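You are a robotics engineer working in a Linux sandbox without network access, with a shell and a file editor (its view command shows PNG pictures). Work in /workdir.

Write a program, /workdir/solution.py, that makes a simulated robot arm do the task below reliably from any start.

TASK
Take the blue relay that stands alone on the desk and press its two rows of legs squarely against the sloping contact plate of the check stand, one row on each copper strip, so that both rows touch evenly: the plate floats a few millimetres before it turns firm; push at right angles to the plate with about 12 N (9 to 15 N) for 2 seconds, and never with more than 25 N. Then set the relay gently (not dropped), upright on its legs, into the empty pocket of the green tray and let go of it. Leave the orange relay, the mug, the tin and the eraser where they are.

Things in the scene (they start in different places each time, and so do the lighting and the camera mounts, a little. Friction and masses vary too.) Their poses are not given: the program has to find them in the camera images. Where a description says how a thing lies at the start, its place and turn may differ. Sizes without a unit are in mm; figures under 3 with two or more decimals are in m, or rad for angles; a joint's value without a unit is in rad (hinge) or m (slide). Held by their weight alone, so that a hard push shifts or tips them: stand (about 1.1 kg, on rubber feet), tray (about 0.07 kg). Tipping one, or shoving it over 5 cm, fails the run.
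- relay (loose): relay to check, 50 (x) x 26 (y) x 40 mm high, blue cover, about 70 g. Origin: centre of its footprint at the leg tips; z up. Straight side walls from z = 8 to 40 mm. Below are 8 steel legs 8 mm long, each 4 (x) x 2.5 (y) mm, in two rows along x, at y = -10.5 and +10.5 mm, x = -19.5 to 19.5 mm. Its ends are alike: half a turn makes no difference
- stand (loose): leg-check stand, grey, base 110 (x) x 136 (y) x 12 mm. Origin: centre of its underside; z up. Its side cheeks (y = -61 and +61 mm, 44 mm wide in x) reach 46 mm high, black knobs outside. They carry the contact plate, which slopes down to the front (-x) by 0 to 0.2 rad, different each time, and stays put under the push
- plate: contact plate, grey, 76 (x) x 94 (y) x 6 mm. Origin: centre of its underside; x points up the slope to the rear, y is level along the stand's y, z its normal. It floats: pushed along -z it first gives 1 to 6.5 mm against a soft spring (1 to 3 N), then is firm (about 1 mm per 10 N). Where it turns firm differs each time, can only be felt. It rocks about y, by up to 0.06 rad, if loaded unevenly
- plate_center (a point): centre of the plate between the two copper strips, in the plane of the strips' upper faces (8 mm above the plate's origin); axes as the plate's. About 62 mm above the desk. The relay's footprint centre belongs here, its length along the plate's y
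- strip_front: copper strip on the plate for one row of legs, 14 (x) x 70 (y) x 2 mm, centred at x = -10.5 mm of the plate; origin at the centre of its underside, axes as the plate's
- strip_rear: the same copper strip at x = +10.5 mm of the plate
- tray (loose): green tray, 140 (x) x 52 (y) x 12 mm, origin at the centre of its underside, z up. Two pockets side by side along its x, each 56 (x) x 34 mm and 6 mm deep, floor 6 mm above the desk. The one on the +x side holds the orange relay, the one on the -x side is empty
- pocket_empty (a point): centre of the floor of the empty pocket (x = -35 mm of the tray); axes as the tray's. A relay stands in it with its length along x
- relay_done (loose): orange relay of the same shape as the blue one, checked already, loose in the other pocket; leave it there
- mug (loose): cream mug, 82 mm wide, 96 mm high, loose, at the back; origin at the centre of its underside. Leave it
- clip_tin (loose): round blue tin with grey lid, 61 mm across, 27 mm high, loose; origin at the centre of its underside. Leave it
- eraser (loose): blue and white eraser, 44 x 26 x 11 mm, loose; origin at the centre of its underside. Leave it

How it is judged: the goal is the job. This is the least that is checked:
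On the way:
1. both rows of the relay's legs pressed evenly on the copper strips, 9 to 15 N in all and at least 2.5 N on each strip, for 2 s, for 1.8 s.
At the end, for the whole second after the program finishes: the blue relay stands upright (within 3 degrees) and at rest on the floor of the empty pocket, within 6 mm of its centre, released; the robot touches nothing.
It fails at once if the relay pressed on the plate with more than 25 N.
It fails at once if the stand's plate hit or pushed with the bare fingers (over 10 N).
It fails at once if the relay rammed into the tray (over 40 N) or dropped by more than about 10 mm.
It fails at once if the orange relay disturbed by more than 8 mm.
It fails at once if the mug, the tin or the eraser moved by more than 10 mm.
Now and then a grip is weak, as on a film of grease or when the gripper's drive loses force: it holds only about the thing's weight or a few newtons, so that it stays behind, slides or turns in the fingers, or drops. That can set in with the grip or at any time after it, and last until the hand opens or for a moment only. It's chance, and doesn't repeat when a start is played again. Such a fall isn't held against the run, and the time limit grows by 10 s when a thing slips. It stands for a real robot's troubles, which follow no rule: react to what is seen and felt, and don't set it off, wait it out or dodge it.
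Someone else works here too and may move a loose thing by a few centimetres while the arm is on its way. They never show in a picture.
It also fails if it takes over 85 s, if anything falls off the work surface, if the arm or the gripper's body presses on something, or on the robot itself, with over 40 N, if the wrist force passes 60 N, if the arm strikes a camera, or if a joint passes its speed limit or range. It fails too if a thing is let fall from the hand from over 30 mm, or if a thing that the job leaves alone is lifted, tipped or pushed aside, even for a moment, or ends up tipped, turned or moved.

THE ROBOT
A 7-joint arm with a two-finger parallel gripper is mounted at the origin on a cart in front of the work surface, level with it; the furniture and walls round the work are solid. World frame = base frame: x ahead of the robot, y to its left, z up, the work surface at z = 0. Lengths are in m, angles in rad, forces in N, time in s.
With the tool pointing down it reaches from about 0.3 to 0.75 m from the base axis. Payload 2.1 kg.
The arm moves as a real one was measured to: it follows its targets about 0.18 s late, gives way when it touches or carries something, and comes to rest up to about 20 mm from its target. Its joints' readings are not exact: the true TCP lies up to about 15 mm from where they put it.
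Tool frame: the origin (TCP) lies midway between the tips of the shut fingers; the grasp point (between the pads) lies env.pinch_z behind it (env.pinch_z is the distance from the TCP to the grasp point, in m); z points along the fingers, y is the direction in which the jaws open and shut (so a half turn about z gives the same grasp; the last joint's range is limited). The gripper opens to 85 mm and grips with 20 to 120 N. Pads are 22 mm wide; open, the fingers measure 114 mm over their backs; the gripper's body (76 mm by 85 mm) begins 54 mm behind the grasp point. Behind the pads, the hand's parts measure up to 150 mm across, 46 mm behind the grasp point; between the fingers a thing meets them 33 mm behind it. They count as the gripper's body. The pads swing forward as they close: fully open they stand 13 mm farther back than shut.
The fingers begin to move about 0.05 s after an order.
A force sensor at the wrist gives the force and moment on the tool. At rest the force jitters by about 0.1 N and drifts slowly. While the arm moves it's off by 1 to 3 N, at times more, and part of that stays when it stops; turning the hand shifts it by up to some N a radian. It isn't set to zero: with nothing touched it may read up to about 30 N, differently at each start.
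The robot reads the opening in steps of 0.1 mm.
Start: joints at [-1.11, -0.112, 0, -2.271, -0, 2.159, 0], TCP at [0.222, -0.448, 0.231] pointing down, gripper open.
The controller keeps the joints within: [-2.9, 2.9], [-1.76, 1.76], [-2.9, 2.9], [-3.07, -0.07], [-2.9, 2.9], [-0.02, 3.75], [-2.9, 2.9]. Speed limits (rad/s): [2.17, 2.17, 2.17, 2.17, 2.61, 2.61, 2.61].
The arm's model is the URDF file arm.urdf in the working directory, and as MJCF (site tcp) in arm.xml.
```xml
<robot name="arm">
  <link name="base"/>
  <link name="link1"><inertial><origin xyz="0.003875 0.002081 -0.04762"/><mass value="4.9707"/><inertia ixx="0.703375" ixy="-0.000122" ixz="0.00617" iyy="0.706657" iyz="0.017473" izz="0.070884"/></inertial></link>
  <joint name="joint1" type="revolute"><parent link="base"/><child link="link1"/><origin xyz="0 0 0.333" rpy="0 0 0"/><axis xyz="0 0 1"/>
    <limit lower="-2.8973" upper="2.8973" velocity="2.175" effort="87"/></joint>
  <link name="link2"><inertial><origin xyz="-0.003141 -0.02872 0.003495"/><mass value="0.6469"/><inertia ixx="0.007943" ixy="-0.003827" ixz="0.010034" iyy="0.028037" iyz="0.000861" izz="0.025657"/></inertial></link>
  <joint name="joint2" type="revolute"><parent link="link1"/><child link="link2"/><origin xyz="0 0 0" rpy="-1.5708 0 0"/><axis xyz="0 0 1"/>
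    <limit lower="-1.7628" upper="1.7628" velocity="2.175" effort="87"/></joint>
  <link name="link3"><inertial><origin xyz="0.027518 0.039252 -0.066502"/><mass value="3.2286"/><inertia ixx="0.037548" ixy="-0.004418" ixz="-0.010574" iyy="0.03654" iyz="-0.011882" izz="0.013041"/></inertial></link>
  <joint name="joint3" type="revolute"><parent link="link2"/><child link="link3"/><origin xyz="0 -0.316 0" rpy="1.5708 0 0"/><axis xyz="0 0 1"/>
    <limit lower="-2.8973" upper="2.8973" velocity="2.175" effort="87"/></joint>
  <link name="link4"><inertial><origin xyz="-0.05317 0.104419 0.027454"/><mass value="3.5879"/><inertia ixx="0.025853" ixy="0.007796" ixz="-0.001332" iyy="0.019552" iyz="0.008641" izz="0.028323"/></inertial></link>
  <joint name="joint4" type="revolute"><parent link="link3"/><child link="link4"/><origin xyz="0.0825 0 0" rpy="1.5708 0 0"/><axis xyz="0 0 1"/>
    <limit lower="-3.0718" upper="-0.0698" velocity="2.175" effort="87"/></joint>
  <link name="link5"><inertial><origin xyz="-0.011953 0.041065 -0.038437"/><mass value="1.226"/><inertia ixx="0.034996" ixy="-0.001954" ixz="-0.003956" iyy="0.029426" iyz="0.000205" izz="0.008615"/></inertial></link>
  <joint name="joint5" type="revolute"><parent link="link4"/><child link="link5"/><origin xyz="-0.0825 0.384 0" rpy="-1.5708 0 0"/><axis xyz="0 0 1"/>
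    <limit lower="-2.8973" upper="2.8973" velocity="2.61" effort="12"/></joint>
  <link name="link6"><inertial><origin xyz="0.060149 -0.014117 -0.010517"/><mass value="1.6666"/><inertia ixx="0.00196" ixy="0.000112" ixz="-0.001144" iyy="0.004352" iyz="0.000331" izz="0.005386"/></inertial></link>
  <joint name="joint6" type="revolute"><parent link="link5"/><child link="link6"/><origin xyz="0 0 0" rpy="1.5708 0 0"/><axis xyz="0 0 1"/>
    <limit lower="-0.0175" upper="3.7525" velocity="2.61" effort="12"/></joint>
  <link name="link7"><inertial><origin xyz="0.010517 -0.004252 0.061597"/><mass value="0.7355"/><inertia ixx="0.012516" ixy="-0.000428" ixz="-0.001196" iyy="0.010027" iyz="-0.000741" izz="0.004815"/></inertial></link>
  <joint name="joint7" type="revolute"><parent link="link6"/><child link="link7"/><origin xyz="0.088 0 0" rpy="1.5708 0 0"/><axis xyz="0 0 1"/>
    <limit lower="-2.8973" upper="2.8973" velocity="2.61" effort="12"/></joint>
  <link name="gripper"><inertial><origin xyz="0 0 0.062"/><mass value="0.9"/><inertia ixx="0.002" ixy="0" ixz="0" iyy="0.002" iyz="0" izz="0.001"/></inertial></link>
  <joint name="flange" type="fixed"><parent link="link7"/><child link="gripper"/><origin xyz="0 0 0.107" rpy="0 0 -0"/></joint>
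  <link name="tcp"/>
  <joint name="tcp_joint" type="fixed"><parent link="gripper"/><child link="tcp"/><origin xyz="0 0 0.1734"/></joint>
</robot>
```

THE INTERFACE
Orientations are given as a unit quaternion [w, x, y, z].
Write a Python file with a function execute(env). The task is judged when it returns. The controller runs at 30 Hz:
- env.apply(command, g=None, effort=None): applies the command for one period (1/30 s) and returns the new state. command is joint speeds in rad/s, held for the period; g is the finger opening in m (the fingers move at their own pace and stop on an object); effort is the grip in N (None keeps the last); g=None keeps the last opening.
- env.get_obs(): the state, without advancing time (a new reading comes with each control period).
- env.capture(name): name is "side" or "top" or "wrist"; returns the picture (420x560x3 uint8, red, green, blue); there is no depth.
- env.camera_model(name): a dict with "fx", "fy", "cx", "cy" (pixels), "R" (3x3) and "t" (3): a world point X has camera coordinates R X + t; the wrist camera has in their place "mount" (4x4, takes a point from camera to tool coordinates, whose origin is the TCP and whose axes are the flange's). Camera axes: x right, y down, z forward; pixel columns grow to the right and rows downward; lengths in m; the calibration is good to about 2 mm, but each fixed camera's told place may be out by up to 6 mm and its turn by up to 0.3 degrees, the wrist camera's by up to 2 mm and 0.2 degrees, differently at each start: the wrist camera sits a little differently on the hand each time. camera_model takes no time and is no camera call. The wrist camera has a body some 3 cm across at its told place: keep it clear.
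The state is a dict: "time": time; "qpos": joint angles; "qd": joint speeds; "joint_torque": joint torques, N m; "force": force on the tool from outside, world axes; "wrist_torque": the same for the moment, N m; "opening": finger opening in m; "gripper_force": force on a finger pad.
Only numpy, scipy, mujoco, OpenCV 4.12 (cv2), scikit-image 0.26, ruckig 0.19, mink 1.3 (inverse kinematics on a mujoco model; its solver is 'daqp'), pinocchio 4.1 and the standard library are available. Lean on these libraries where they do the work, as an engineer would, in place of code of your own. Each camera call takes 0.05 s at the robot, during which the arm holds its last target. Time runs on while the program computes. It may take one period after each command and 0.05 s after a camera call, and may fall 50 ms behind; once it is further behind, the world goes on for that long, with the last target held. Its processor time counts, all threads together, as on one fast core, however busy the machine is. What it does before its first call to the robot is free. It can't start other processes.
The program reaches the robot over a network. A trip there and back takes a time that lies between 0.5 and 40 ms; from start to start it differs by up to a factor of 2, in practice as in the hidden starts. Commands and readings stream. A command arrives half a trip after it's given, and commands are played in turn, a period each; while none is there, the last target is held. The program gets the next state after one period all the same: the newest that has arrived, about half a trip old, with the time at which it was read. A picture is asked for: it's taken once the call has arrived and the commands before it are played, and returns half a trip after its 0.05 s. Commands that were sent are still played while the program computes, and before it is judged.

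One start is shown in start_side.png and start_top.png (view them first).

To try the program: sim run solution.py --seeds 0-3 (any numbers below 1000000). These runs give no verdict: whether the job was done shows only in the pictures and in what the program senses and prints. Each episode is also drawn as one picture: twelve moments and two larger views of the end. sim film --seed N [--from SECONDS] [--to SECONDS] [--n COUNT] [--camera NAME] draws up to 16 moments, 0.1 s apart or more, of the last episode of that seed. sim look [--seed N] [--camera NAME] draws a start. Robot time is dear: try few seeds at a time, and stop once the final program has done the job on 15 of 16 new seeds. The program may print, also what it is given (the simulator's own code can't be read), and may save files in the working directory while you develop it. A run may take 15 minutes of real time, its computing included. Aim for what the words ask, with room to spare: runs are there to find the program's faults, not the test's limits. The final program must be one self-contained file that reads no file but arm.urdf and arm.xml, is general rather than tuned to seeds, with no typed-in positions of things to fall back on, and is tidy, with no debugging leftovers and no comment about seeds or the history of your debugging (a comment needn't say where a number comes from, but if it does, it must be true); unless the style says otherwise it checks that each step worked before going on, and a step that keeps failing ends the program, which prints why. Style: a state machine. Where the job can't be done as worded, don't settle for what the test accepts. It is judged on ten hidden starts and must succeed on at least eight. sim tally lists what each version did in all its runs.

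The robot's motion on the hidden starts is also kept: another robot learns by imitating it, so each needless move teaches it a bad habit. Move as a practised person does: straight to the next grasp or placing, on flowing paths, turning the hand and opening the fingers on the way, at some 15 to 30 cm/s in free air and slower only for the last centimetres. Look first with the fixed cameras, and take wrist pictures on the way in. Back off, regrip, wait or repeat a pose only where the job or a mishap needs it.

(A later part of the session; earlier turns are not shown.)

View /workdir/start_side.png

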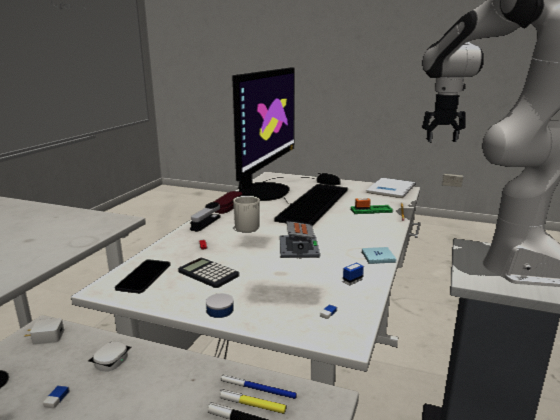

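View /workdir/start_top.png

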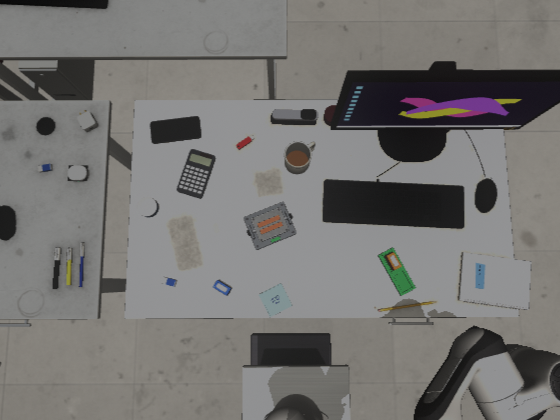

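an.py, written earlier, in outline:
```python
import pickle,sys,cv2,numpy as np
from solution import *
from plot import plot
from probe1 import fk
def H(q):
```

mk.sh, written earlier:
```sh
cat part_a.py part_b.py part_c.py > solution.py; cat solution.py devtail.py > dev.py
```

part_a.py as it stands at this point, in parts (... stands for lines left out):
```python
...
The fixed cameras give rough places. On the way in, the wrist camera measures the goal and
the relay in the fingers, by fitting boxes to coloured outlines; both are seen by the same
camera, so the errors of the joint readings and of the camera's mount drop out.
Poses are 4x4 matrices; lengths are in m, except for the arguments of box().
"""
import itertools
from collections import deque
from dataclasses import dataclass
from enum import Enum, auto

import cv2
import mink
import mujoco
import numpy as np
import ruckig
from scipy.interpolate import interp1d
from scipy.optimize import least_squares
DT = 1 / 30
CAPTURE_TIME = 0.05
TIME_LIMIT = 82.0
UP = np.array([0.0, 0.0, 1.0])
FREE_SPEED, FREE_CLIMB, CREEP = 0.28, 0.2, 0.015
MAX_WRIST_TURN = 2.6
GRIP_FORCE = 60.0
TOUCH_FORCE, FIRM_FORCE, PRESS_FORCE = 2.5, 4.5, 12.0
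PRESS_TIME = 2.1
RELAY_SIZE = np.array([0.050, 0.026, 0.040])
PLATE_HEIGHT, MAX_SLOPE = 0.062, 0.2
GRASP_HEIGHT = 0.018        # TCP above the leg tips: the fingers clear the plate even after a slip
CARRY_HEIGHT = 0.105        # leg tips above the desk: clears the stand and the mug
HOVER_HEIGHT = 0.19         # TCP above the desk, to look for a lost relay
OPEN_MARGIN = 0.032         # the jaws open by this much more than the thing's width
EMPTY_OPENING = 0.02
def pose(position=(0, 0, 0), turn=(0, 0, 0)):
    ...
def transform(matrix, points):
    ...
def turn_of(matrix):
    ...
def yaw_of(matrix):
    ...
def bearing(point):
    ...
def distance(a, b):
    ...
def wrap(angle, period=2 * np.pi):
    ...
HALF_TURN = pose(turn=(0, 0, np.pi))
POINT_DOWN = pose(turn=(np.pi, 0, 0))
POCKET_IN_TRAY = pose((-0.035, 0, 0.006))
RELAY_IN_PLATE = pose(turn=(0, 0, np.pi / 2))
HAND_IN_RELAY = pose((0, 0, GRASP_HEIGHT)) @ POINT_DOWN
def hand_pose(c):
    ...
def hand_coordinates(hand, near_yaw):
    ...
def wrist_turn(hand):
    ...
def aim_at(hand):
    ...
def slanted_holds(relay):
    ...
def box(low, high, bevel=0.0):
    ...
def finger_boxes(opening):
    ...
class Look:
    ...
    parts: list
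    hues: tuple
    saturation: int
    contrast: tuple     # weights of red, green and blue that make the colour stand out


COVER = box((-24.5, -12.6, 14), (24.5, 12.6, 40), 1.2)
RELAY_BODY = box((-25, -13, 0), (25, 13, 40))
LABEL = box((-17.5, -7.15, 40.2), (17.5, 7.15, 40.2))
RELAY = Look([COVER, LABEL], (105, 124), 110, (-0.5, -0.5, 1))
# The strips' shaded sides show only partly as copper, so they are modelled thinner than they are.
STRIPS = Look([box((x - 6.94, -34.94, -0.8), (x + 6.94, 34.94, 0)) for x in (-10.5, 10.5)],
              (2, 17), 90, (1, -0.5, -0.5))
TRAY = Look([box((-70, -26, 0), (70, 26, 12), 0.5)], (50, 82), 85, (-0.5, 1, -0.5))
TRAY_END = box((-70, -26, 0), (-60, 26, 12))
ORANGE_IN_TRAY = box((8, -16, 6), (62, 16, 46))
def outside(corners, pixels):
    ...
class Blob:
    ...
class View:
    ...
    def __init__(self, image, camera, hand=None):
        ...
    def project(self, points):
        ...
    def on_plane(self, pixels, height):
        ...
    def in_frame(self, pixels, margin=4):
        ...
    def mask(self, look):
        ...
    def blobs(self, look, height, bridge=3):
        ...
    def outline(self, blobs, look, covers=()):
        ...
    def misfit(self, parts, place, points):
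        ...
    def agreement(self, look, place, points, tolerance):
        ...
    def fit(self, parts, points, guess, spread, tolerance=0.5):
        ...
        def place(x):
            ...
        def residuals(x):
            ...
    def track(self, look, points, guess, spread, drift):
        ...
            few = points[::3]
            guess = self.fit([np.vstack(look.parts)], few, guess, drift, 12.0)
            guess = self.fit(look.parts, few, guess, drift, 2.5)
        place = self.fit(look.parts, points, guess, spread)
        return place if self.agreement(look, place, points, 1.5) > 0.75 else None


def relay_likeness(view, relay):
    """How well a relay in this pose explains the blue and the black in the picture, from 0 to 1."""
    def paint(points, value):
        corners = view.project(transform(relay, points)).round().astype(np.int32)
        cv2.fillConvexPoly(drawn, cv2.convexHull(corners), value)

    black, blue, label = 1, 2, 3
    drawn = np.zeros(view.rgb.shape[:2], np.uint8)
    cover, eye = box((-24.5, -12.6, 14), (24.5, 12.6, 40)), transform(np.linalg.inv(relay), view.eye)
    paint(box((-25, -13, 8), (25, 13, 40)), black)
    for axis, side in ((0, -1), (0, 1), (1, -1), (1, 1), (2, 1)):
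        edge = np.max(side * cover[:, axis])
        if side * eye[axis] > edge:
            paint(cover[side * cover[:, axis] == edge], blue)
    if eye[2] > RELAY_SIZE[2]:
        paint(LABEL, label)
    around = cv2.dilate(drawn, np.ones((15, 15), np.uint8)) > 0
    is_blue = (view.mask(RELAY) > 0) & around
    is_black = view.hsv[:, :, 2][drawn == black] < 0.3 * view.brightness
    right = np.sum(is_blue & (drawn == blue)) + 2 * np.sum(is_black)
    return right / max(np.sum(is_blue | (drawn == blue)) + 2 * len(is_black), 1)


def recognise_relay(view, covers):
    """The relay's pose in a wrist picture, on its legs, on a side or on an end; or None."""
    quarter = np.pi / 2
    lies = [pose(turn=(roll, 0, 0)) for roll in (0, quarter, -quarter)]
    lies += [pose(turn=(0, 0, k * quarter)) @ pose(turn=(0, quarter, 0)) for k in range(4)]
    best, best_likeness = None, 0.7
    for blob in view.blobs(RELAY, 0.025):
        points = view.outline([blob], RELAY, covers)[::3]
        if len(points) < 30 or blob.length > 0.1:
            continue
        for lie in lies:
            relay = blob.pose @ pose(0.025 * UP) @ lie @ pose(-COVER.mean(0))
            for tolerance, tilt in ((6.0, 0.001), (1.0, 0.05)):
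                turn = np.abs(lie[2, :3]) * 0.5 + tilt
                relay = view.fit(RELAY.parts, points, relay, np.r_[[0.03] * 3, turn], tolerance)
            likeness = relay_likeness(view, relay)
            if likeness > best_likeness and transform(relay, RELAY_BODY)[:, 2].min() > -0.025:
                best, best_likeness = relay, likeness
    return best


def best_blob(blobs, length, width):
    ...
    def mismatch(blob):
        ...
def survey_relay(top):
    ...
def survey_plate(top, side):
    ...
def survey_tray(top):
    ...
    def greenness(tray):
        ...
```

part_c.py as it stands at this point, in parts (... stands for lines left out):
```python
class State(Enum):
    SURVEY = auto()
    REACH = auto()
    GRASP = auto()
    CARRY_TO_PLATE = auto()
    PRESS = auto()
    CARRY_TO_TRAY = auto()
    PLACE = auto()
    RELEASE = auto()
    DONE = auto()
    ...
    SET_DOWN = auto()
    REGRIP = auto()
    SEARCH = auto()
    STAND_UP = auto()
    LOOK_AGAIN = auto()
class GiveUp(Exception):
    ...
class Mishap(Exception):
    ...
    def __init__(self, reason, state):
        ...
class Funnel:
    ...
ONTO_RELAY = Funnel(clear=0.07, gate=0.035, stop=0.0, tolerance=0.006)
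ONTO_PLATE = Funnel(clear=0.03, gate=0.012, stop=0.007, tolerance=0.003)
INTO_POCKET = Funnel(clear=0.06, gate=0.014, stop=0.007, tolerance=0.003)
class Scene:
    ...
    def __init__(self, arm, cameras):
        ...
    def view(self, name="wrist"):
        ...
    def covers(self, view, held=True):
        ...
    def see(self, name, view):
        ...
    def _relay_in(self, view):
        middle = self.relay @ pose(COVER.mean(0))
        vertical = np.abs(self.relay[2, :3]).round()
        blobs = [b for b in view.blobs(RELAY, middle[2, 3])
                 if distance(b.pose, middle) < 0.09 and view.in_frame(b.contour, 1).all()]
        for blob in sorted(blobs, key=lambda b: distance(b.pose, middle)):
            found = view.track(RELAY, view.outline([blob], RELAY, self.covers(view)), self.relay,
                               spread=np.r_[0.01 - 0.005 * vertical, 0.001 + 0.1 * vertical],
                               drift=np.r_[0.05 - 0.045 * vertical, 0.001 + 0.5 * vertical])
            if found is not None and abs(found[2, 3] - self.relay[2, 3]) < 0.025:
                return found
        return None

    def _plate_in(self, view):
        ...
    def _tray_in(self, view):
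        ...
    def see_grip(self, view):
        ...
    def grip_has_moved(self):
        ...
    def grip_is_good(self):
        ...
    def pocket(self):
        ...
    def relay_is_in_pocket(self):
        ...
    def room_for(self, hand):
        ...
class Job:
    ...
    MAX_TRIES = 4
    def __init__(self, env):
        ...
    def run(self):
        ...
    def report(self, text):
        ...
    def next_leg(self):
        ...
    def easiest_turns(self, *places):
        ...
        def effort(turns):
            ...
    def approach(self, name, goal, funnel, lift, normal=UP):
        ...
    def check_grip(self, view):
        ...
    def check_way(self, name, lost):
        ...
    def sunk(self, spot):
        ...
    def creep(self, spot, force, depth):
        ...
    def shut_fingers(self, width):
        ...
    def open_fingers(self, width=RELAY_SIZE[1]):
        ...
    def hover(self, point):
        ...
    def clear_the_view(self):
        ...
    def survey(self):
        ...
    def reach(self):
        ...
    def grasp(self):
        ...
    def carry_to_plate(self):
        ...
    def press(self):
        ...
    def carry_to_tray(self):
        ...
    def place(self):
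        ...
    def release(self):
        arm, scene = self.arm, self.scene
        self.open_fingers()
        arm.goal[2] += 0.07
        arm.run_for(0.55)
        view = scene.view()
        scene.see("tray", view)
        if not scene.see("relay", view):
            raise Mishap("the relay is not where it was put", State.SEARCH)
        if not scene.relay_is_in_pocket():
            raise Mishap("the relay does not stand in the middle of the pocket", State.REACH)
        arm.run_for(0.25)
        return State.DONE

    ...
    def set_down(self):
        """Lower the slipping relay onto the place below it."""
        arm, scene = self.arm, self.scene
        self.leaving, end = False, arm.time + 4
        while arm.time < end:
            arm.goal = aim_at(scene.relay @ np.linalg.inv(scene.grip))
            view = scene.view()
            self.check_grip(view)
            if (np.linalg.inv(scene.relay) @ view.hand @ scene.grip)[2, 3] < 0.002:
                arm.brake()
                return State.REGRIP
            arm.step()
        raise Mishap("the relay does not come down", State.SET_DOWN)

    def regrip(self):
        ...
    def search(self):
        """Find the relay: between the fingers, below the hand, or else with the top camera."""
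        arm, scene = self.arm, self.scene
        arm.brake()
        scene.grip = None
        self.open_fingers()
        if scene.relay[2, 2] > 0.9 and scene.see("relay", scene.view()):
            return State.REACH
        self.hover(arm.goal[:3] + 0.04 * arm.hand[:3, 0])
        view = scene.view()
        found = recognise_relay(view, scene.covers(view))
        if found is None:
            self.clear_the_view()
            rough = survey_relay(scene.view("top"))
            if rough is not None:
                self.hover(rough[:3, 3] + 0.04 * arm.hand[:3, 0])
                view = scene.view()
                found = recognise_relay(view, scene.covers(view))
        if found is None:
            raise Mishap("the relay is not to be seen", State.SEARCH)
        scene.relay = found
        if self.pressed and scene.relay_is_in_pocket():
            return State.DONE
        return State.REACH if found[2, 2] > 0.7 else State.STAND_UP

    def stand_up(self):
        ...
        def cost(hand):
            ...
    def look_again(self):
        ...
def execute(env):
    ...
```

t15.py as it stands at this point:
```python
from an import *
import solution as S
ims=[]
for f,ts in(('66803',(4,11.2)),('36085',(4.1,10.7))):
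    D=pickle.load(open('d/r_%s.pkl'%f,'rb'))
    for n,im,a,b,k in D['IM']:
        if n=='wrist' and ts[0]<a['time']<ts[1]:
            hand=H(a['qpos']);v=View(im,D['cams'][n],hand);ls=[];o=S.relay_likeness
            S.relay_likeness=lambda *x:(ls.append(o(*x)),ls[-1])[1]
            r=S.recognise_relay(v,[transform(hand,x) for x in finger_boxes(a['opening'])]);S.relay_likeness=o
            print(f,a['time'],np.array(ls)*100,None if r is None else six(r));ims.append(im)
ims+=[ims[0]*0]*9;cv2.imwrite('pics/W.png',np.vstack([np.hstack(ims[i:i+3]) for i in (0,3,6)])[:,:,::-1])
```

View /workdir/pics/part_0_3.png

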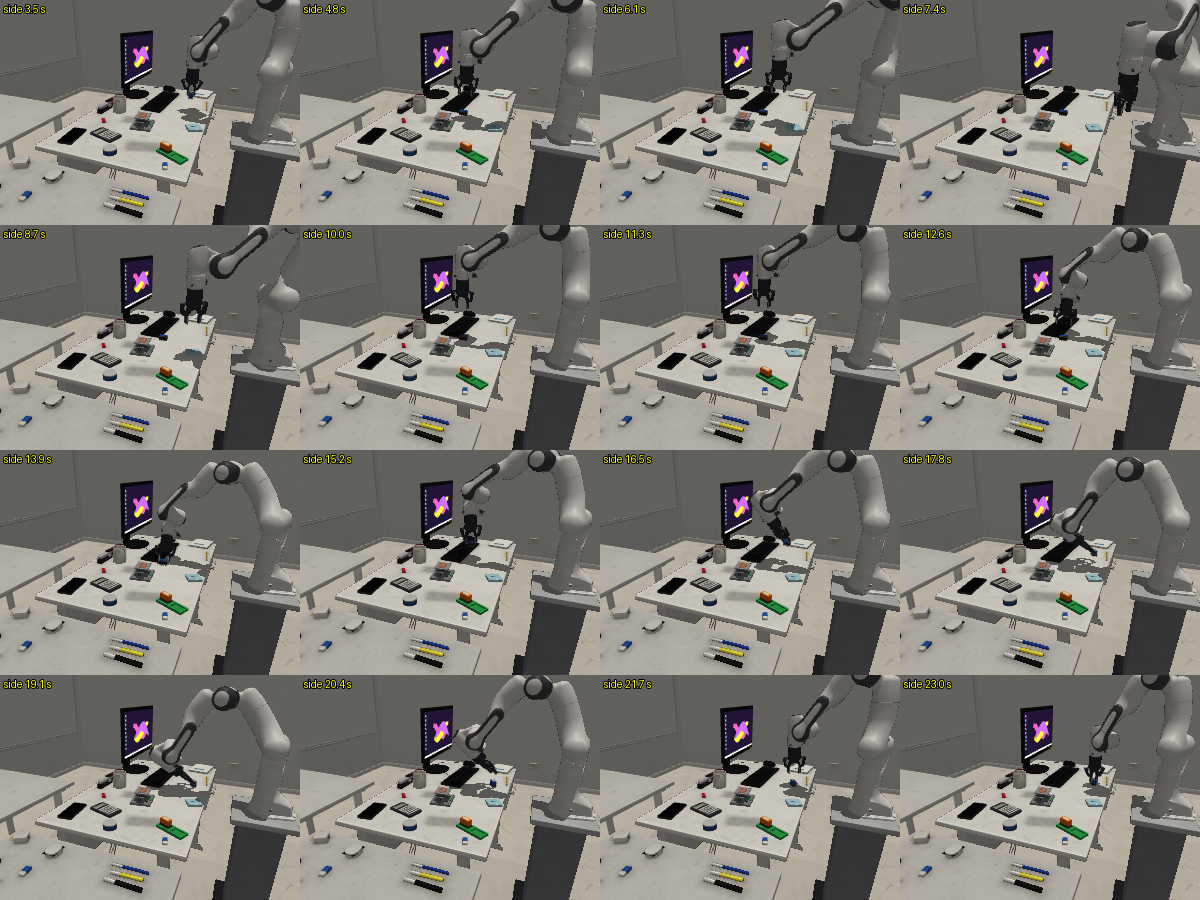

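```bash
cd /workdir; python3 - <<'E'
def sub(f,a,b,n=1):
    s=open(f).read(); assert a in s,(f,a); open(f,'w').write(s.replace(a,b))
A='part_a.py';B='part_b.py';C='part_c.py'
s=open(A).read()
a=s.index('def relay_likeness');b=s.index('def recognise_relay')
s=s[:a]+'''def facing_walls(view, relay):
    """The walls of the relay's cover that face the camera, and whether its top is among them."""
    eye = transform(np.linalg.inv(relay), view.eye)
    walls = []
    for axis, side in ((0, -1), (0, 1), (1, -1), (1, 1), (2, 1)):
        reach = side * COVER[:, axis]
        if side * eye[axis] > reach.max():
            walls.append(COVER[reach > reach.max() - 0.0015])
    return walls, eye[2] > RELAY_SIZE[2]


def relay_look(view, relay):
    """What shows of the relay: seen from the side of its legs, the base hides part of the cover."""
    walls, top_shows = facing_walls(view, relay)
    return RELAY if top_shows or not walls else replace(RELAY, parts=[np.vstack(walls)])


def relay_likeness(view, relay):
    """How well a relay in this pose explains the blue and the black in the picture, from 0 to 1."""
    black, blue, label = 1, 2, 3
    walls, top_shows = facing_walls(view, relay)
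    shapes = [(RELAY_BASE, black), *((wall, blue) for wall in walls), *[(LABEL, label)] * top_shows]
    drawn = np.zeros(view.rgb.shape[:2], np.uint8)
    for shape, kind in shapes:
        corners = view.project(transform(relay, shape)).round().astype(np.int32)
        cv2.fillConvexPoly(drawn, cv2.convexHull(corners), kind)
    around = cv2.dilate(drawn, np.ones((15, 15), np.uint8)) > 0
    is_blue = (view.mask(RELAY) > 0) & around
    is_black = view.hsv[:, :, 2][drawn == black] < 0.3 * view.brightness
    right = np.sum(is_blue & (drawn == blue)) + np.sum(is_black)
    return right / max(np.sum(is_blue | (drawn == blue)) + len(is_black), 1)


'''+s[b:]
open(A,'w').write(s)
sub(A,"eye[2] > RELAY_SIZE[2]\n","bool(eye[2] > RELAY_SIZE[2])\n")
sub(A,'from dataclasses import dataclass','from dataclasses import dataclass, replace')
sub(A,'RELAY_BODY =','RELAY_BASE = box((-25, -13, 8), (25, 13, 14))\nRELAY_BODY =')
sub(A,'''                relay = view.fit(RELAY.parts, points, relay, np.r_[[0.03] * 3, turn], tolerance)''','''                relay = view.fit(relay_look(view, relay).parts, points, relay,
                                 np.r_[[0.03] * 3, turn], tolerance)''')
sub(A,'best_likeness = None, 0.7','best_likeness = None, 0.68')
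sub(C,'''            found = view.track(RELAY, view.outline([blob], RELAY, self.covers(view)), self.relay,
''','''            points = view.outline([blob], RELAY, self.covers(view))
            found = view.track(relay_look(view, self.relay), points, self.relay,
''')
sub(C,'''        if scene.relay[2, 2] > 0.9 and scene.see("relay", scene.view()):
            return State.REACH
        self.hover(arm.goal[:3] + 0.04 * arm.hand[:3, 0])
''','''        view = scene.view()
        if scene.relay[2, 2] > 0.9 and distance(view.hand, scene.relay) < 0.04:
            if scene.see("relay", view):
                return State.REACH
        glimpse = max(view.blobs(RELAY, 0.025), key=lambda b: b.length * b.width * b.fill,
                      default=None)
        self.hover((view.hand if glimpse is None else glimpse.pose)[:3, 3] + 0.04 * arm.hand[:3, 0])
''')
E
sh mk.sh; python3 t15.py; python3 - <<'E'
import pickle,numpy as np
for f in('69693','68119'):
    L=pickle.load(open('d/r_%s.pkl'%f,'rb'))['LOG'];v=np.abs([l['qd'] for l in L])/[2.17,2.17,2.17,2.17,2.61,2.61,2.61];i=v.max(1).argmax();print(L[i]['time'],v[i].round(2),L[i]['qpos'].round(2))
E
cat > exp4.py <<'E'

class Exp(Measured):
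    """one injected mishap per start"""
    def __init__(s,env):
        super().__init__(env); s.mode=MODES[int(abs(env.camera_model('top')['t'][0])*1e6)]; print('   TEST',s.mode); s.done=False; step=s.arm.step; s.n=0
        def hooked(*a,**k):
            if s.mode=='hold' and not s.arm.steering and not s.done:
                s.n+=1
                if s.n==45: s.arm.opening=.028; s.done=True
            step(*a,**k)
        s.arm.step=hooked
    def survey(s):
        r=super().survey()
        if s.mode=='moved':
            for n,d in(('plate',(.02,-.035,0)),('tray',(.035,.02,0)),('relay',(-.03,.03,0))): setattr(s.scene,n,getattr(s.scene,n)@pose(d,(0,0,.2)))
        return r
    def grasp(s):
        r=super().grasp()
        if s.mode=='behind' and not s.done: s.done=True; s.arm.opening=.028
        return r
    def press(s):
        if s.mode=='creep' and not s.done:
            s.done=True; c=s.creep
            def creep(spot,f,d): c(spot,1.,0); s.arm.opening=.028; s.creep=c; return c(spot,f,d)
            s.creep=creep
        return super().press()
    def check_way(s,name,lost):
        if s.mode=='drop' and not s.done and name=='tray' and distance(s.arm.hand,s.scene.relay)>.11:
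            s.done=True; s.arm.opening=.04; s.arm.run_for(.2); s.arm.opening=0
        super().check_way(name,lost)
JOB=Exp
MODES={66803:'moved',69693:'behind',68119:'creep',36085:'hold',44542:'drop',65506:'moved'}
E
cat dev.py exp4.py > dev1.py; sim run dev1.py --seeds 3-8 | grep -v drawn
```

```text
66803 4.3333 [13.6 69.1 60.7 36.1 52.5 45.3 60.6] None
66803 5.2167 [49.1 84.7 69.7 18.3 41.4 48.4 44.1] [ 562.2  -57.3   14.8 1586.8   56.1   93.4]
66803 10.0833 [56.  90.5 74.5 49.2 52.6 53.3 55.3] [ 562.7  -56.6   14.  1575.3   71.4   70.2]
66803 10.2833 [55.8 90.5 75.2 49.4 52.7 52.8 54.5] [ 562.7  -56.6   14.3 1577.4   69.5   72.1]
66803 11.0667 [56.4 93.7 78.1 53.  59.3 55.1 55.9] [ 563.3  -56.7   14.3 1567.2   71.1   74.1]
36085 4.4917 [57.2 95.4 74.7 31.7 66.7 63.  72.7] [  615.7  -261.2    31.   1282.6 -1095.9 -1094.2]
36085 5.375 [] None
36085 10.5833 [51.6 89.9 70.4 45.3 40.9 49.8 53.2] [  617.5  -263.     27.8  1261.6 -1099.1 -1089.2]
17.2833 [0.09 0.04 0.   0.05 0.31 0.1  0.78] [ 0.53  0.54 -0.   -1.77 -0.35  2.28  0.95]
17.95 [0.07 0.07 0.   0.13 0.25 0.17 0.72] [ 0.42  0.39  0.   -1.99 -0.14  2.33  0.8 ]
seed 3: ran (15.15 s)
  peaks (forces smoothed over 0.04 s; joint_speed as a share of its limit): {'wrist_N': 11.61, 'joint_speed': 0.35}; upsets: ['relay was moved 25 mm at 0.7 s']
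  printed:
       TEST moved
      0.0 s  SURVEY
      0.2 s  REACH
      2.3 s  GRASP
      2.7 s  CARRY_TO_PLATE
      5.7 s  PRESS
      9.3 s    pressed with 12.0 N
            slope 0.049 n=5 plate moved [-0.6  0.2 -5.7 -0.  -0.5  1. ] relay in plate [ 0.7  0.  -1.3 -0.   0.9 -1.7]
      9.5 s  CARRY_TO_TRAY
     12.2 s  PLACE
     12.8 s  RELEASE
     13.8 s  done: the relay is checked and stands in the pocket
            in pocket [ 1.1  0.2  0.6  0.2 -1.  -8.2]
    d/r_66803.pkl
seed 4: ran (18.67 s, 0.06 s of it while the program computed)
  peaks (forces smoothed over 0.04 s; joint_speed as a share of its limit): {'wrist_N': 11.54, 'joint_speed': 0.5}
  printed:
       TEST behind
      0.0 s  SURVEY
      0.2 s  REACH
      4.3 s  GRASP
      4.6 s  CARRY_TO_PLATE
            4.71 grip True [ -0.2   0.3  16.7  -0.3 -10.5  -2.6] pad force 0 0.027360000000000002
            5.08 grip True [ -0.5  -0.7  30.8  -1.  -12.9  -5.4] pad force 0 0.028044000000000003
      5.1 s    the relay slips as it is lifted
      5.1 s  SET_DOWN
            5.17 grip False [ -0.7  -0.5  46.3  -1.4 -14.7  -6.4] pad force 0 0.028044000000000003
      5.2 s    the relay is no longer in the fingers
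      5.2 s  SEARCH
      5.4 s  REACH
      6.3 s  GRASP
      6.7 s  CARRY_TO_PLATE
      8.8 s  PRESS
     12.3 s    pressed with 12.1 N
            slope 0.150 n=4 plate moved [-0.7 -0.3 -6.1  0.  -6.2  0.1] relay in plate [ 0.4  0.9 -0.7  0.4  6.3  0.6]
     12.5 s  CARRY_TO_TRAY
     15.6 s  PLACE
     16.3 s  RELEASE
     17.3 s  done: the relay is checked and stands in the pocket
            in pocket [ 0.4 -0.8  1.3 -2.5 -1.6 -4.3]
    d/r_69693.pkl
seed 5: ran (20.6 s, 0.06 s of it while the program computed)
  peaks (forces smoothed over 0.04 s; joint_speed as a share of its limit): {'wrist_N': 11.67, 'joint_speed': 0.34}
  printed:
       TEST creep
      0.0 s  SURVEY
      0.2 s  REACH
      3.9 s  GRASP
      4.3 s  CARRY_TO_PLATE
            4.35 grip True [  0.1  -0.1  16.7  -0.3 -18.2  -2.1] pad force 61 0.024624
      6.4 s  PRESS
      7.7 s    the plate does not turn firm: the relay slides
      7.7 s  REGRIP
      8.1 s  REACH
     10.2 s  GRASP
     10.6 s  CARRY_TO_PLATE
     11.0 s  PRESS
     14.5 s    pressed with 12.0 N
            slope 0.052 n=6 plate moved [-0.5 -0.  -6.1  0.  -0.3 -1. ] relay in plate [ 0.4 -0.3 -0.7 -2.7  0.8 -2.2]
     14.6 s  CARRY_TO_TRAY
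     17.7 s  PLACE
     18.2 s  RELEASE
     19.2 s  done: the relay is checked and stands in the pocket
            in pocket [-0.1 -0.8  1.1 -1.3  0.6 -7.1]
    d/r_68119.pkl
seed 6: ran (20.3 s, 0.06 s of it while the program computed)
  peaks (forces smoothed over 0.04 s; joint_speed as a share of its limit): {'wrist_N': 11.4, 'joint_speed': 0.57}
  printed:
       TEST hold
      0.0 s  SURVEY
      0.2 s  REACH
      2.5 s  GRASP
      2.9 s  CARRY_TO_PLATE
      6.1 s  PRESS
      8.8 s    the push does not hold (6.9 N)
      8.8 s  REGRIP
      9.2 s  REACH
     10.7 s  GRASP
     11.1 s  CARRY_TO_PLATE
     11.4 s  PRESS
     14.9 s    pressed with 12.1 N
            slope 0.218 n=5 plate moved [-0.4 -0.1 -4.6  0.  -5.4  0.8] relay in plate [-0.5 -0.1 -0.6 -0.2  7.1 -0.6]
     15.1 s  CARRY_TO_TRAY
     17.4 s  PLACE
     17.9 s  RELEASE
     18.9 s  done: the relay is checked and stands in the pocket
            in pocket [ 0.8  0.   1.3 -0.2 -0.8 -3.9]
    d/r_36085.pkl
seed 7: stopped at 15.26 s: the arm or the gripper's body pressed on something with over 40 N (gripper body on relay_done_c1) (15.26 s, 0.11 s of it while the program computed)
  peaks (forces smoothed over 0.04 s; joint_speed as a share of its limit): {'wrist_N': 11.29, 'joint_speed': 0.6}
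  printed:
       TEST drop
      0.0 s  SURVEY
      0.2 s  REACH
      2.6 s  GRASP
      2.9 s  CARRY_TO_PLATE
      5.3 s  PRESS
      8.7 s    pressed with 12.0 N
            slope 0.095 n=3 plate moved [-0.8 -0.1 -2.9  0.  -3.1  0.5] relay in plate [ 0.6  0.6 -1.1  1.5  2.4  0.8]
      8.9 s  CARRY_TO_TRAY
     10.8 s    the fingers have shut on nothing
     10.8 s  SEARCH
     12.5 s  STAND_UP
seed 8: ran (15.28 s)
  peaks (forces smoothed over 0.04 s; joint_speed as a share of its limit): {'wrist_N': 11.31, 'joint_speed': 0.54}; upsets: ['relay was moved 16 mm at 1.1 s']
  printed:
       TEST moved
      0.0 s  SURVEY
      0.2 s  REACH
      2.6 s  GRASP
      3.0 s  CARRY_TO_PLATE
            3.08 grip True [-1.1  1.4 16.7  0.2  2.8  3.3] pad force 60 0.02451
      6.1 s  PRESS
      9.7 s    pressed with 12.0 N
            slope 0.192 n=4 plate moved [-0.7  0.3 -5.4 -0.   2.5 -0.3] relay in plate [ 1.  -0.6 -1.   0.2 -2.8 -0.1]
      9.9 s  CARRY_TO_TRAY
     12.3 s  PLACE
     12.9 s  RELEASE
     14.0 s  done: the relay is checked and stands in the pocket
            in pocket [ 0.   0.9  2.1  0.4  0.4 -4.9]
    d/r_65506.pkl
6 run
```

```bash
cd /workdir; python3 an.py d/r_68119.pkl 7 12 | cut -c1-150; cp pics/P.png pics/P1.png; cp pics/W.png pics/W1.png; sim film --seed 7 --from 10.4 --to 15.2 --n 8 --camera top; sim film --seed 7 --from 10.4 --to 15.2 --n 12 --camera wrist
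```

View /workdir/pics/W1.png

View /workdir/pics/P1.png

```text
 7.94 z 71 grip None [] [676.5  84.3  66.6  -1.3 -49.9 -10.8]
 8.16 z 72 grip None [] [676.5  84.3  66.6  -1.3 -49.9 -10.8]
 8.34 z 72 grip None [] [676.5  84.3  66.6  -1.3 -49.9 -10.8]
 8.53 z 72 grip None [] [676.5  84.3  66.6  -1.3 -49.9 -10.8]
 8.72 z 72 grip None [] [676.5  84.3  66.6  -1.3 -49.9 -10.8]
 8.90 z 84 grip None ['relay'] [ 676.2   85.2   67.    -2.3  -50.9 1559.3]
 9.16 z131 grip None ['relay'] [ 676.1   83.4   65.9   -2.5  -51.1 1561.3]
 9.41 z165 grip None ['relay'] [ 676.5   83.1   65.6   -2.6  -51.2 1560.4]
 9.66 z163 grip None ['relay'] [ 677.    82.1   64.6   -2.7  -51.3 1560. ]
 9.92 z134 grip None ['relay'] [ 677.2   83.7   65.5   -2.9  -51.6 1560.5]
10.17 z103 grip None ['relay'] [ 676.8   83.8   65.8   -3.1  -52.1 1560.1]
10.65 z 82 grip [ -0.7  -0.   17.1  -0.1 -13.1   0.4] ['plate'] [676.3  84.7  66.3  -1.2 -51.1 -11.1]
10.90 z 84 grip [ -0.7  -0.   17.1  -0.1 -13.1   0.4] ['plate'] [676.3  84.6  66.6  -1.3 -52.3  -9.9]
picture: /workdir/pics/part_1_7.png
picture: /workdir/pics/part_2_7.png
```

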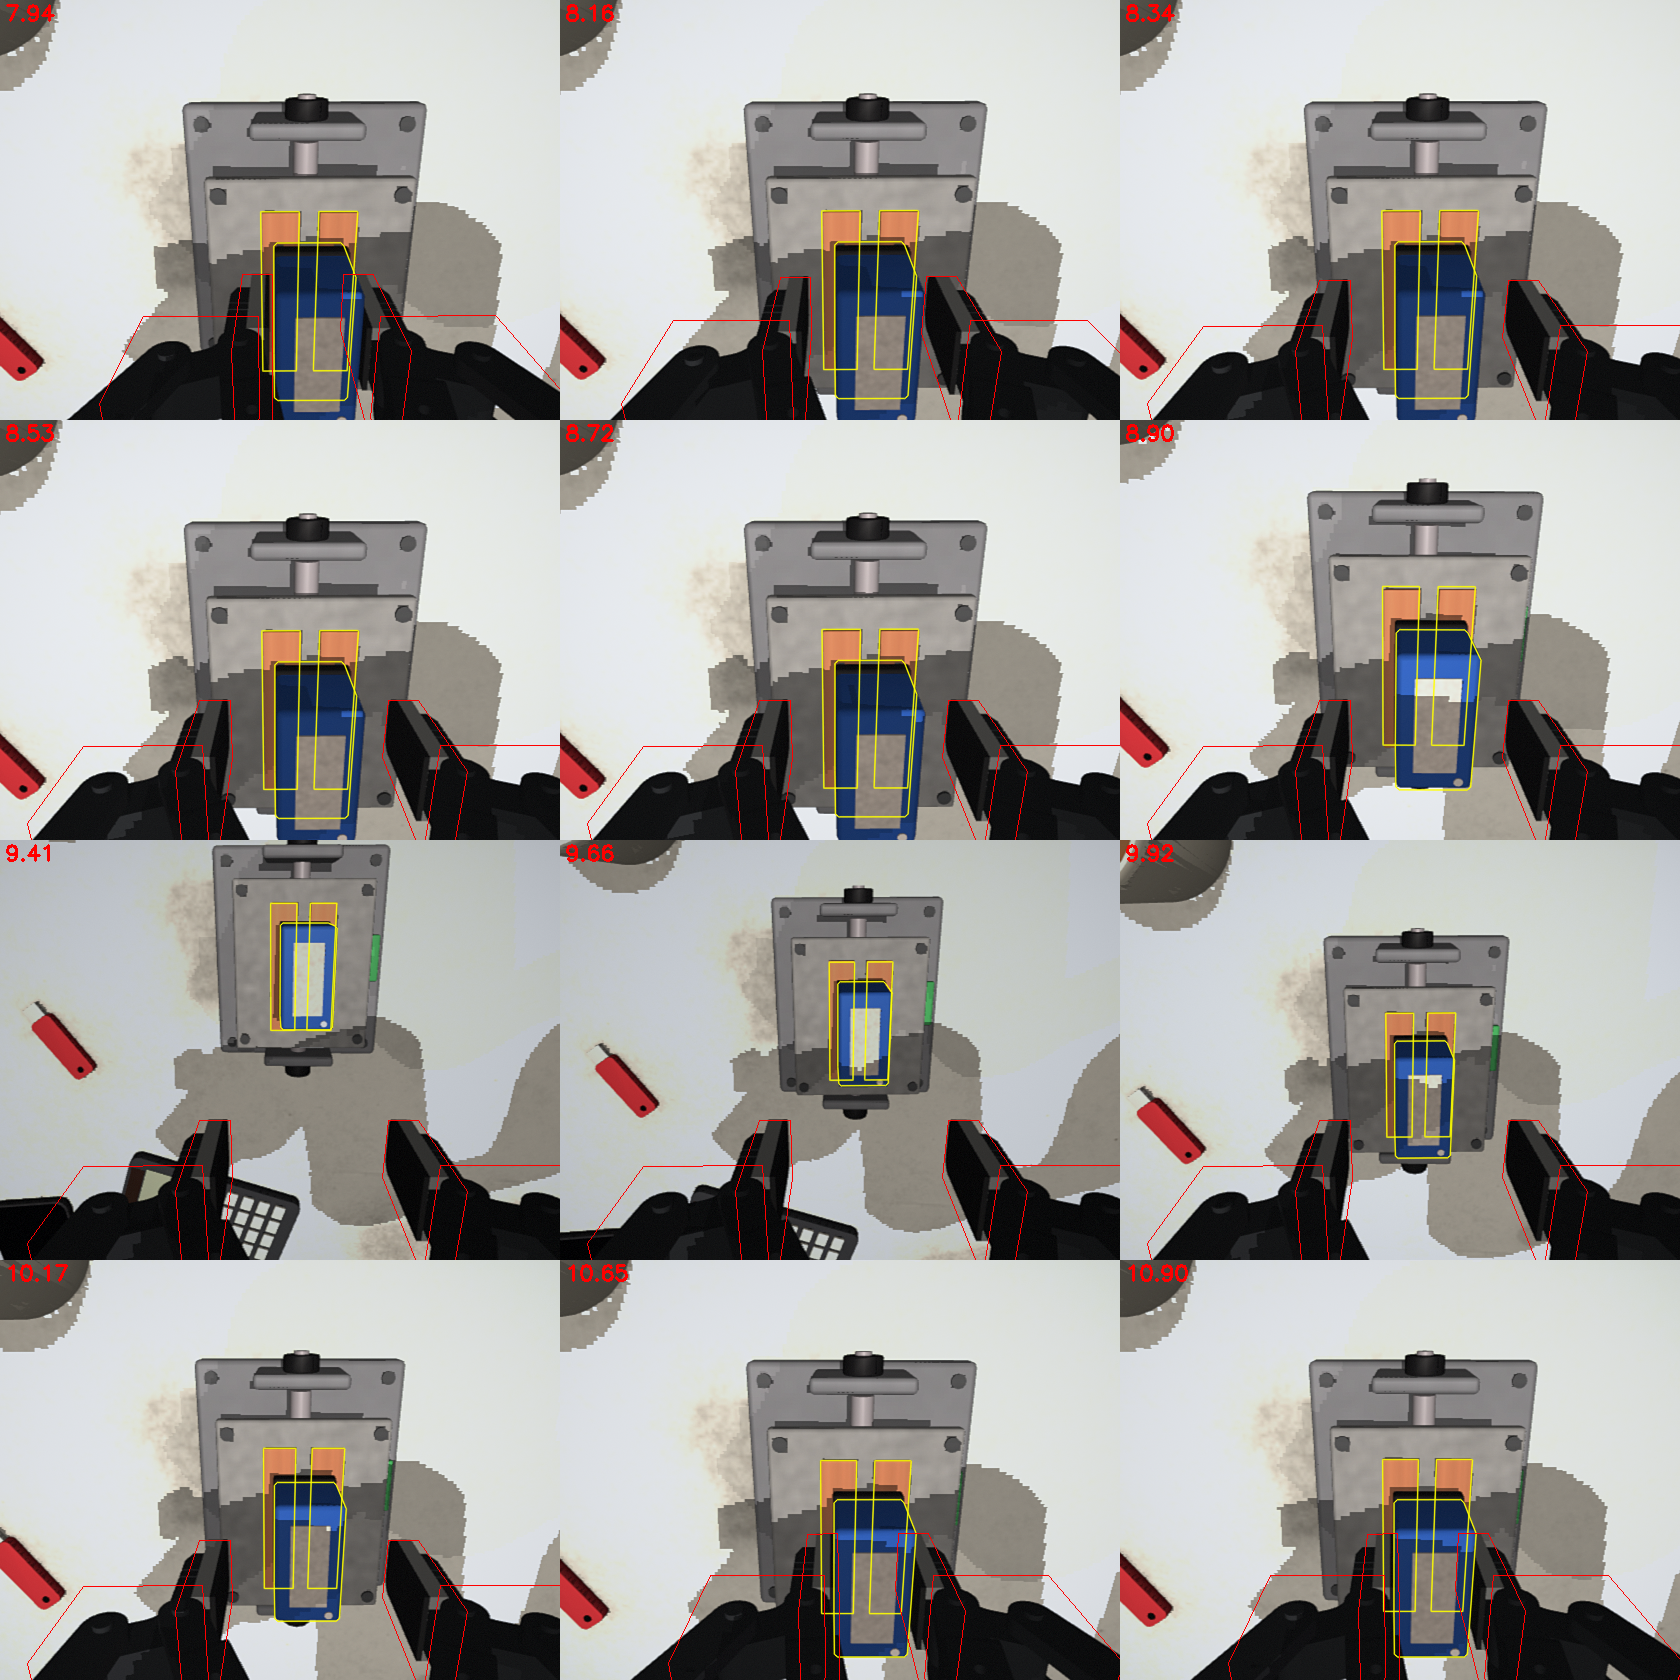

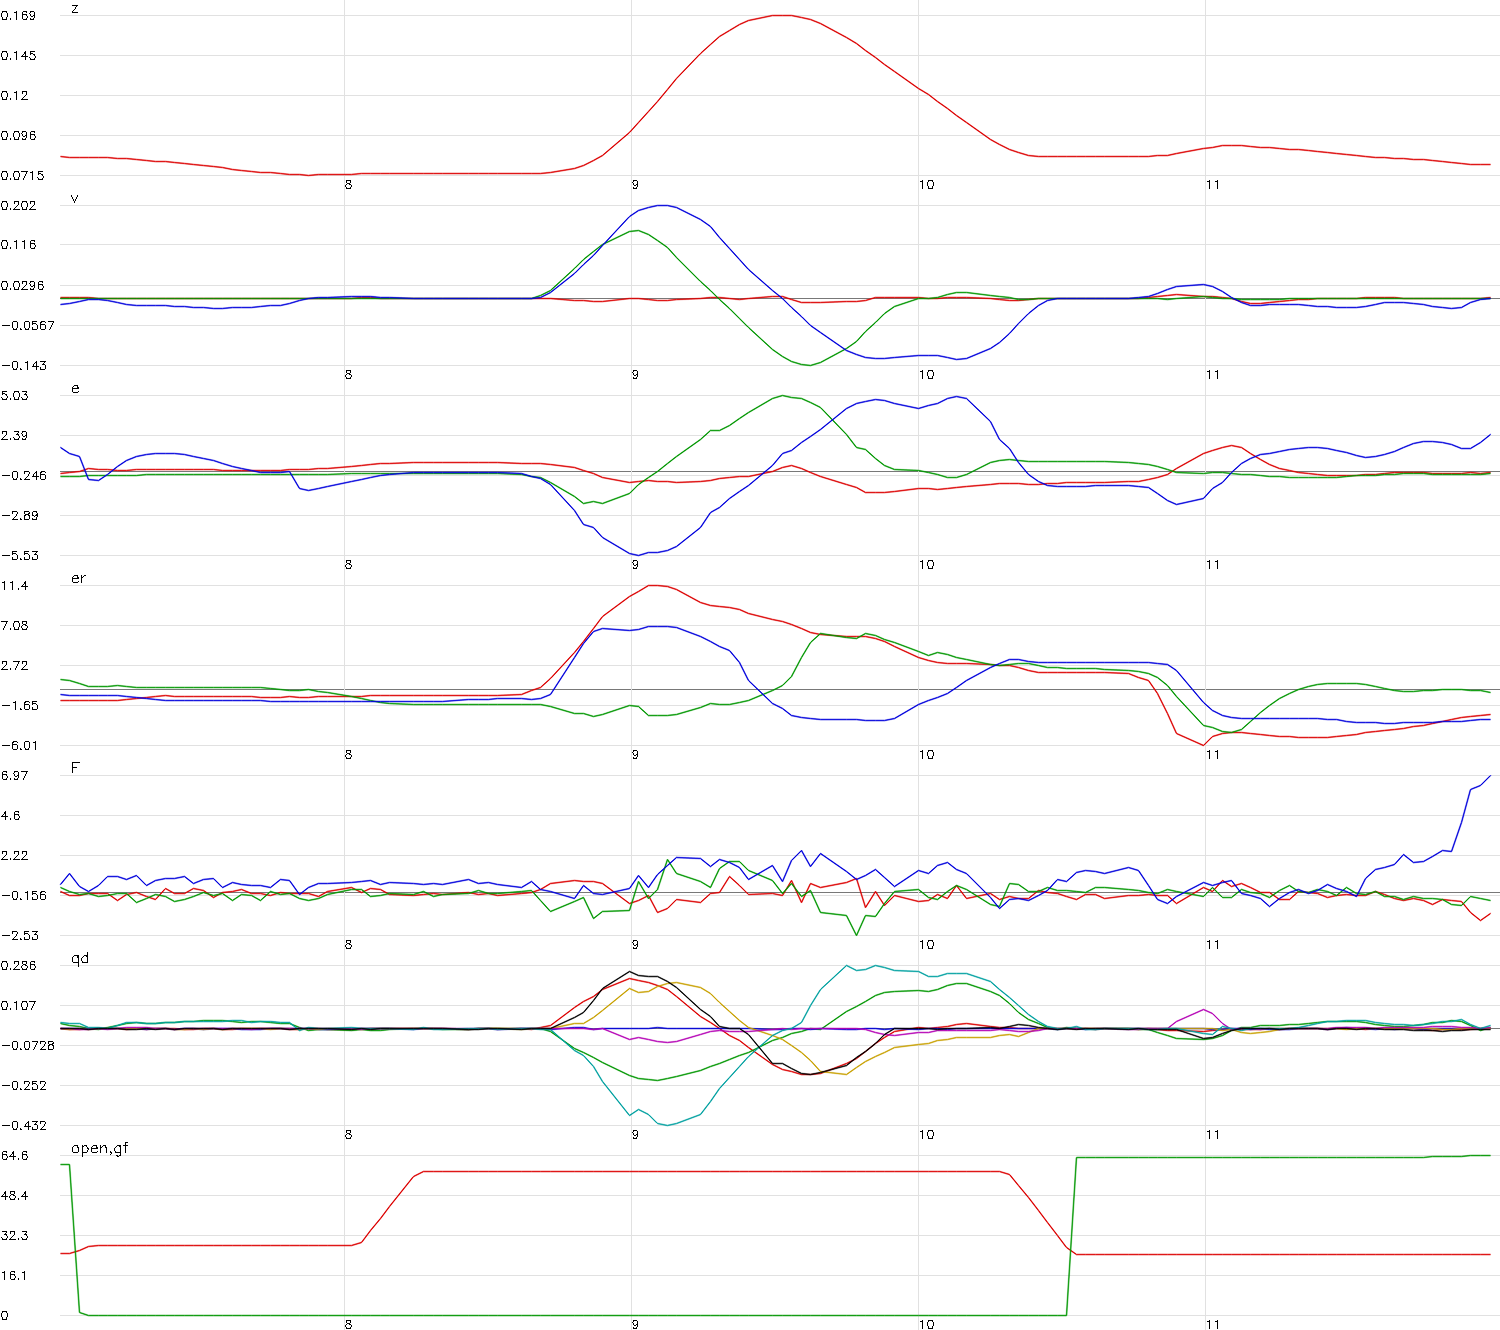

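View /workdir/pics/part_2_7.png

```bash
cd /workdir; python3 an.py d/r_36085.pkl 8 11.5 | cut -c1-150; python3 - <<'E'
import pickle,numpy as np
from an import *
L=pickle.load(open('d/r_36085.pkl','rb'))['LOG']
for l in L:
    if 8.6<l['time']<9.3: print(l['time'],(l['force']-l['force_zero']).round(1),(H(l['qpos'])[:3,3]*1e3).round(1))
E
```

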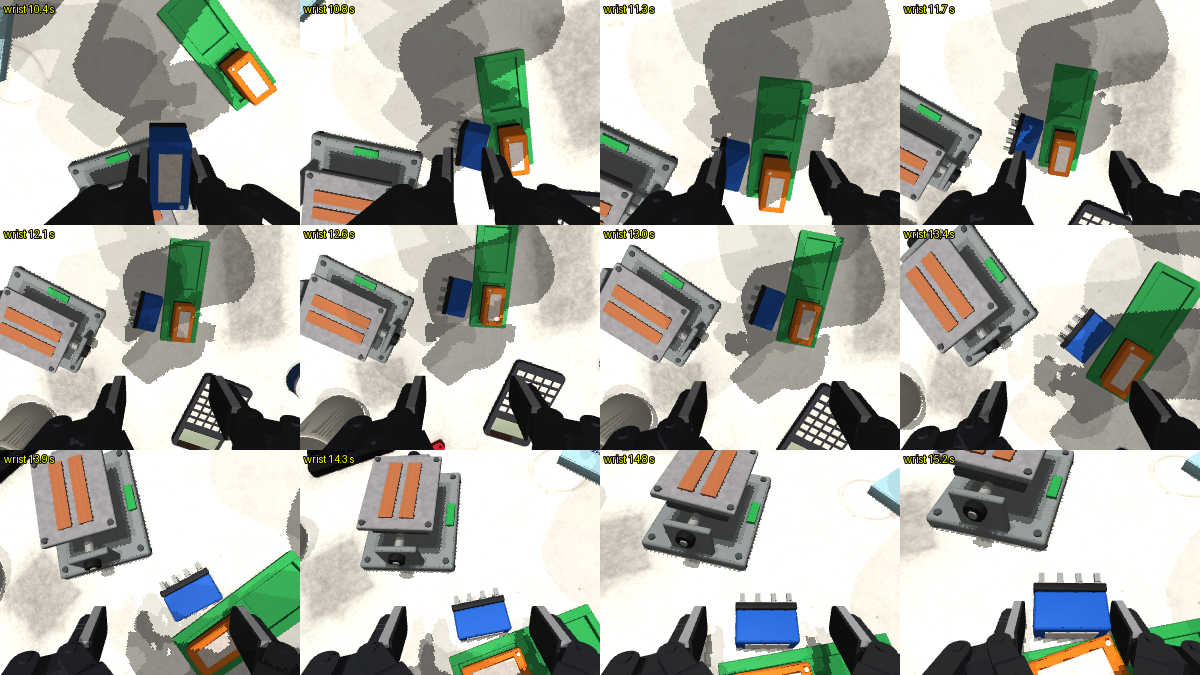

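```text
 9.00 z 67 grip None [] [ 671.6   45.    68.5 -110.7 -185.5 -562.8]
 9.22 z 74 grip None [] [ 671.6   45.    68.5 -110.7 -185.5 -562.8]
 9.41 z 75 grip None [] [ 671.6   45.    68.5 -110.7 -185.5 -562.8]
 9.60 z 75 grip None ['relay'] [ 661.5   53.3   63.4 -109.8 -181.9 1007. ]
 9.85 z 76 grip None ['relay'] [ 661.6   53.4   63.5 -110.1 -182.4 1007.3]
10.10 z101 grip None ['relay'] [ 661.9   53.3   63.1 -110.5 -182.7 1009. ]
10.36 z116 grip None ['relay'] [ 662.3   53.1   63.  -110.8 -183.  1007.9]
10.61 z 95 grip None ['relay'] [ 662.    53.1   62.3 -111.1 -183.4 1007.5]
11.10 z 79 grip [ 1.1 -0.2 16.4 -0.3  2.5 -1.8] ['plate'] [ 671.1   44.9   68.6 -111.9 -187.5 -564.7]
11.35 z 81 grip [ 1.1 -0.2 16.4 -0.3  2.5 -1.8] ['plate'] [ 671.3   44.8   68.5 -112.  -187.4 -565.9]
8.6333 [-2.1  1.2 11.7] [670.9  46.2  74.7]
8.6667 [-2.1  1.3 11.6] [670.9  46.2  74.7]
8.7 [-2.   1.4 11.9] [670.9  46.2  74.7]
8.7333 [-2.   1.3 11.8] [670.9  46.2  74.7]
8.7667 [-2.2  1.5 11.7] [670.9  46.2  74.7]
8.8 [0.2 1.3 6.9] [670.9  46.2  74.7]
8.8333 [1.1 0.4 2.9] [670.6  46.   73.6]
8.8667 [ 0.5 -0.1  2.4] [669.8  45.6  71.3]
8.9 [-0.6 -0.7 -0.9] [669.1  45.2  68.9]
8.9333 [ 0.  -0.4 -0.6] [669.   45.1  67.4]
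8.9667 [-0.8 -0.2  0.2] [669.   45.1  67.2]
9.0 [-0.6  0.5  0.7] [669.2  45.1  67.8]
9.0917 [0.5 0.1 0.5] [670.4  45.4  70.8]
9.125 [0.3 0.2 0.9] [670.8  45.6  71.9]
9.1583 [ 0.1 -0.1  1.1] [671.3  45.7  73. ]
9.1917 [ 0.1 -0.3  1.2] [671.6  45.8  73.9]
9.225 [ 0.3 -0.5  0.9] [671.9  45.9  74.7]
```

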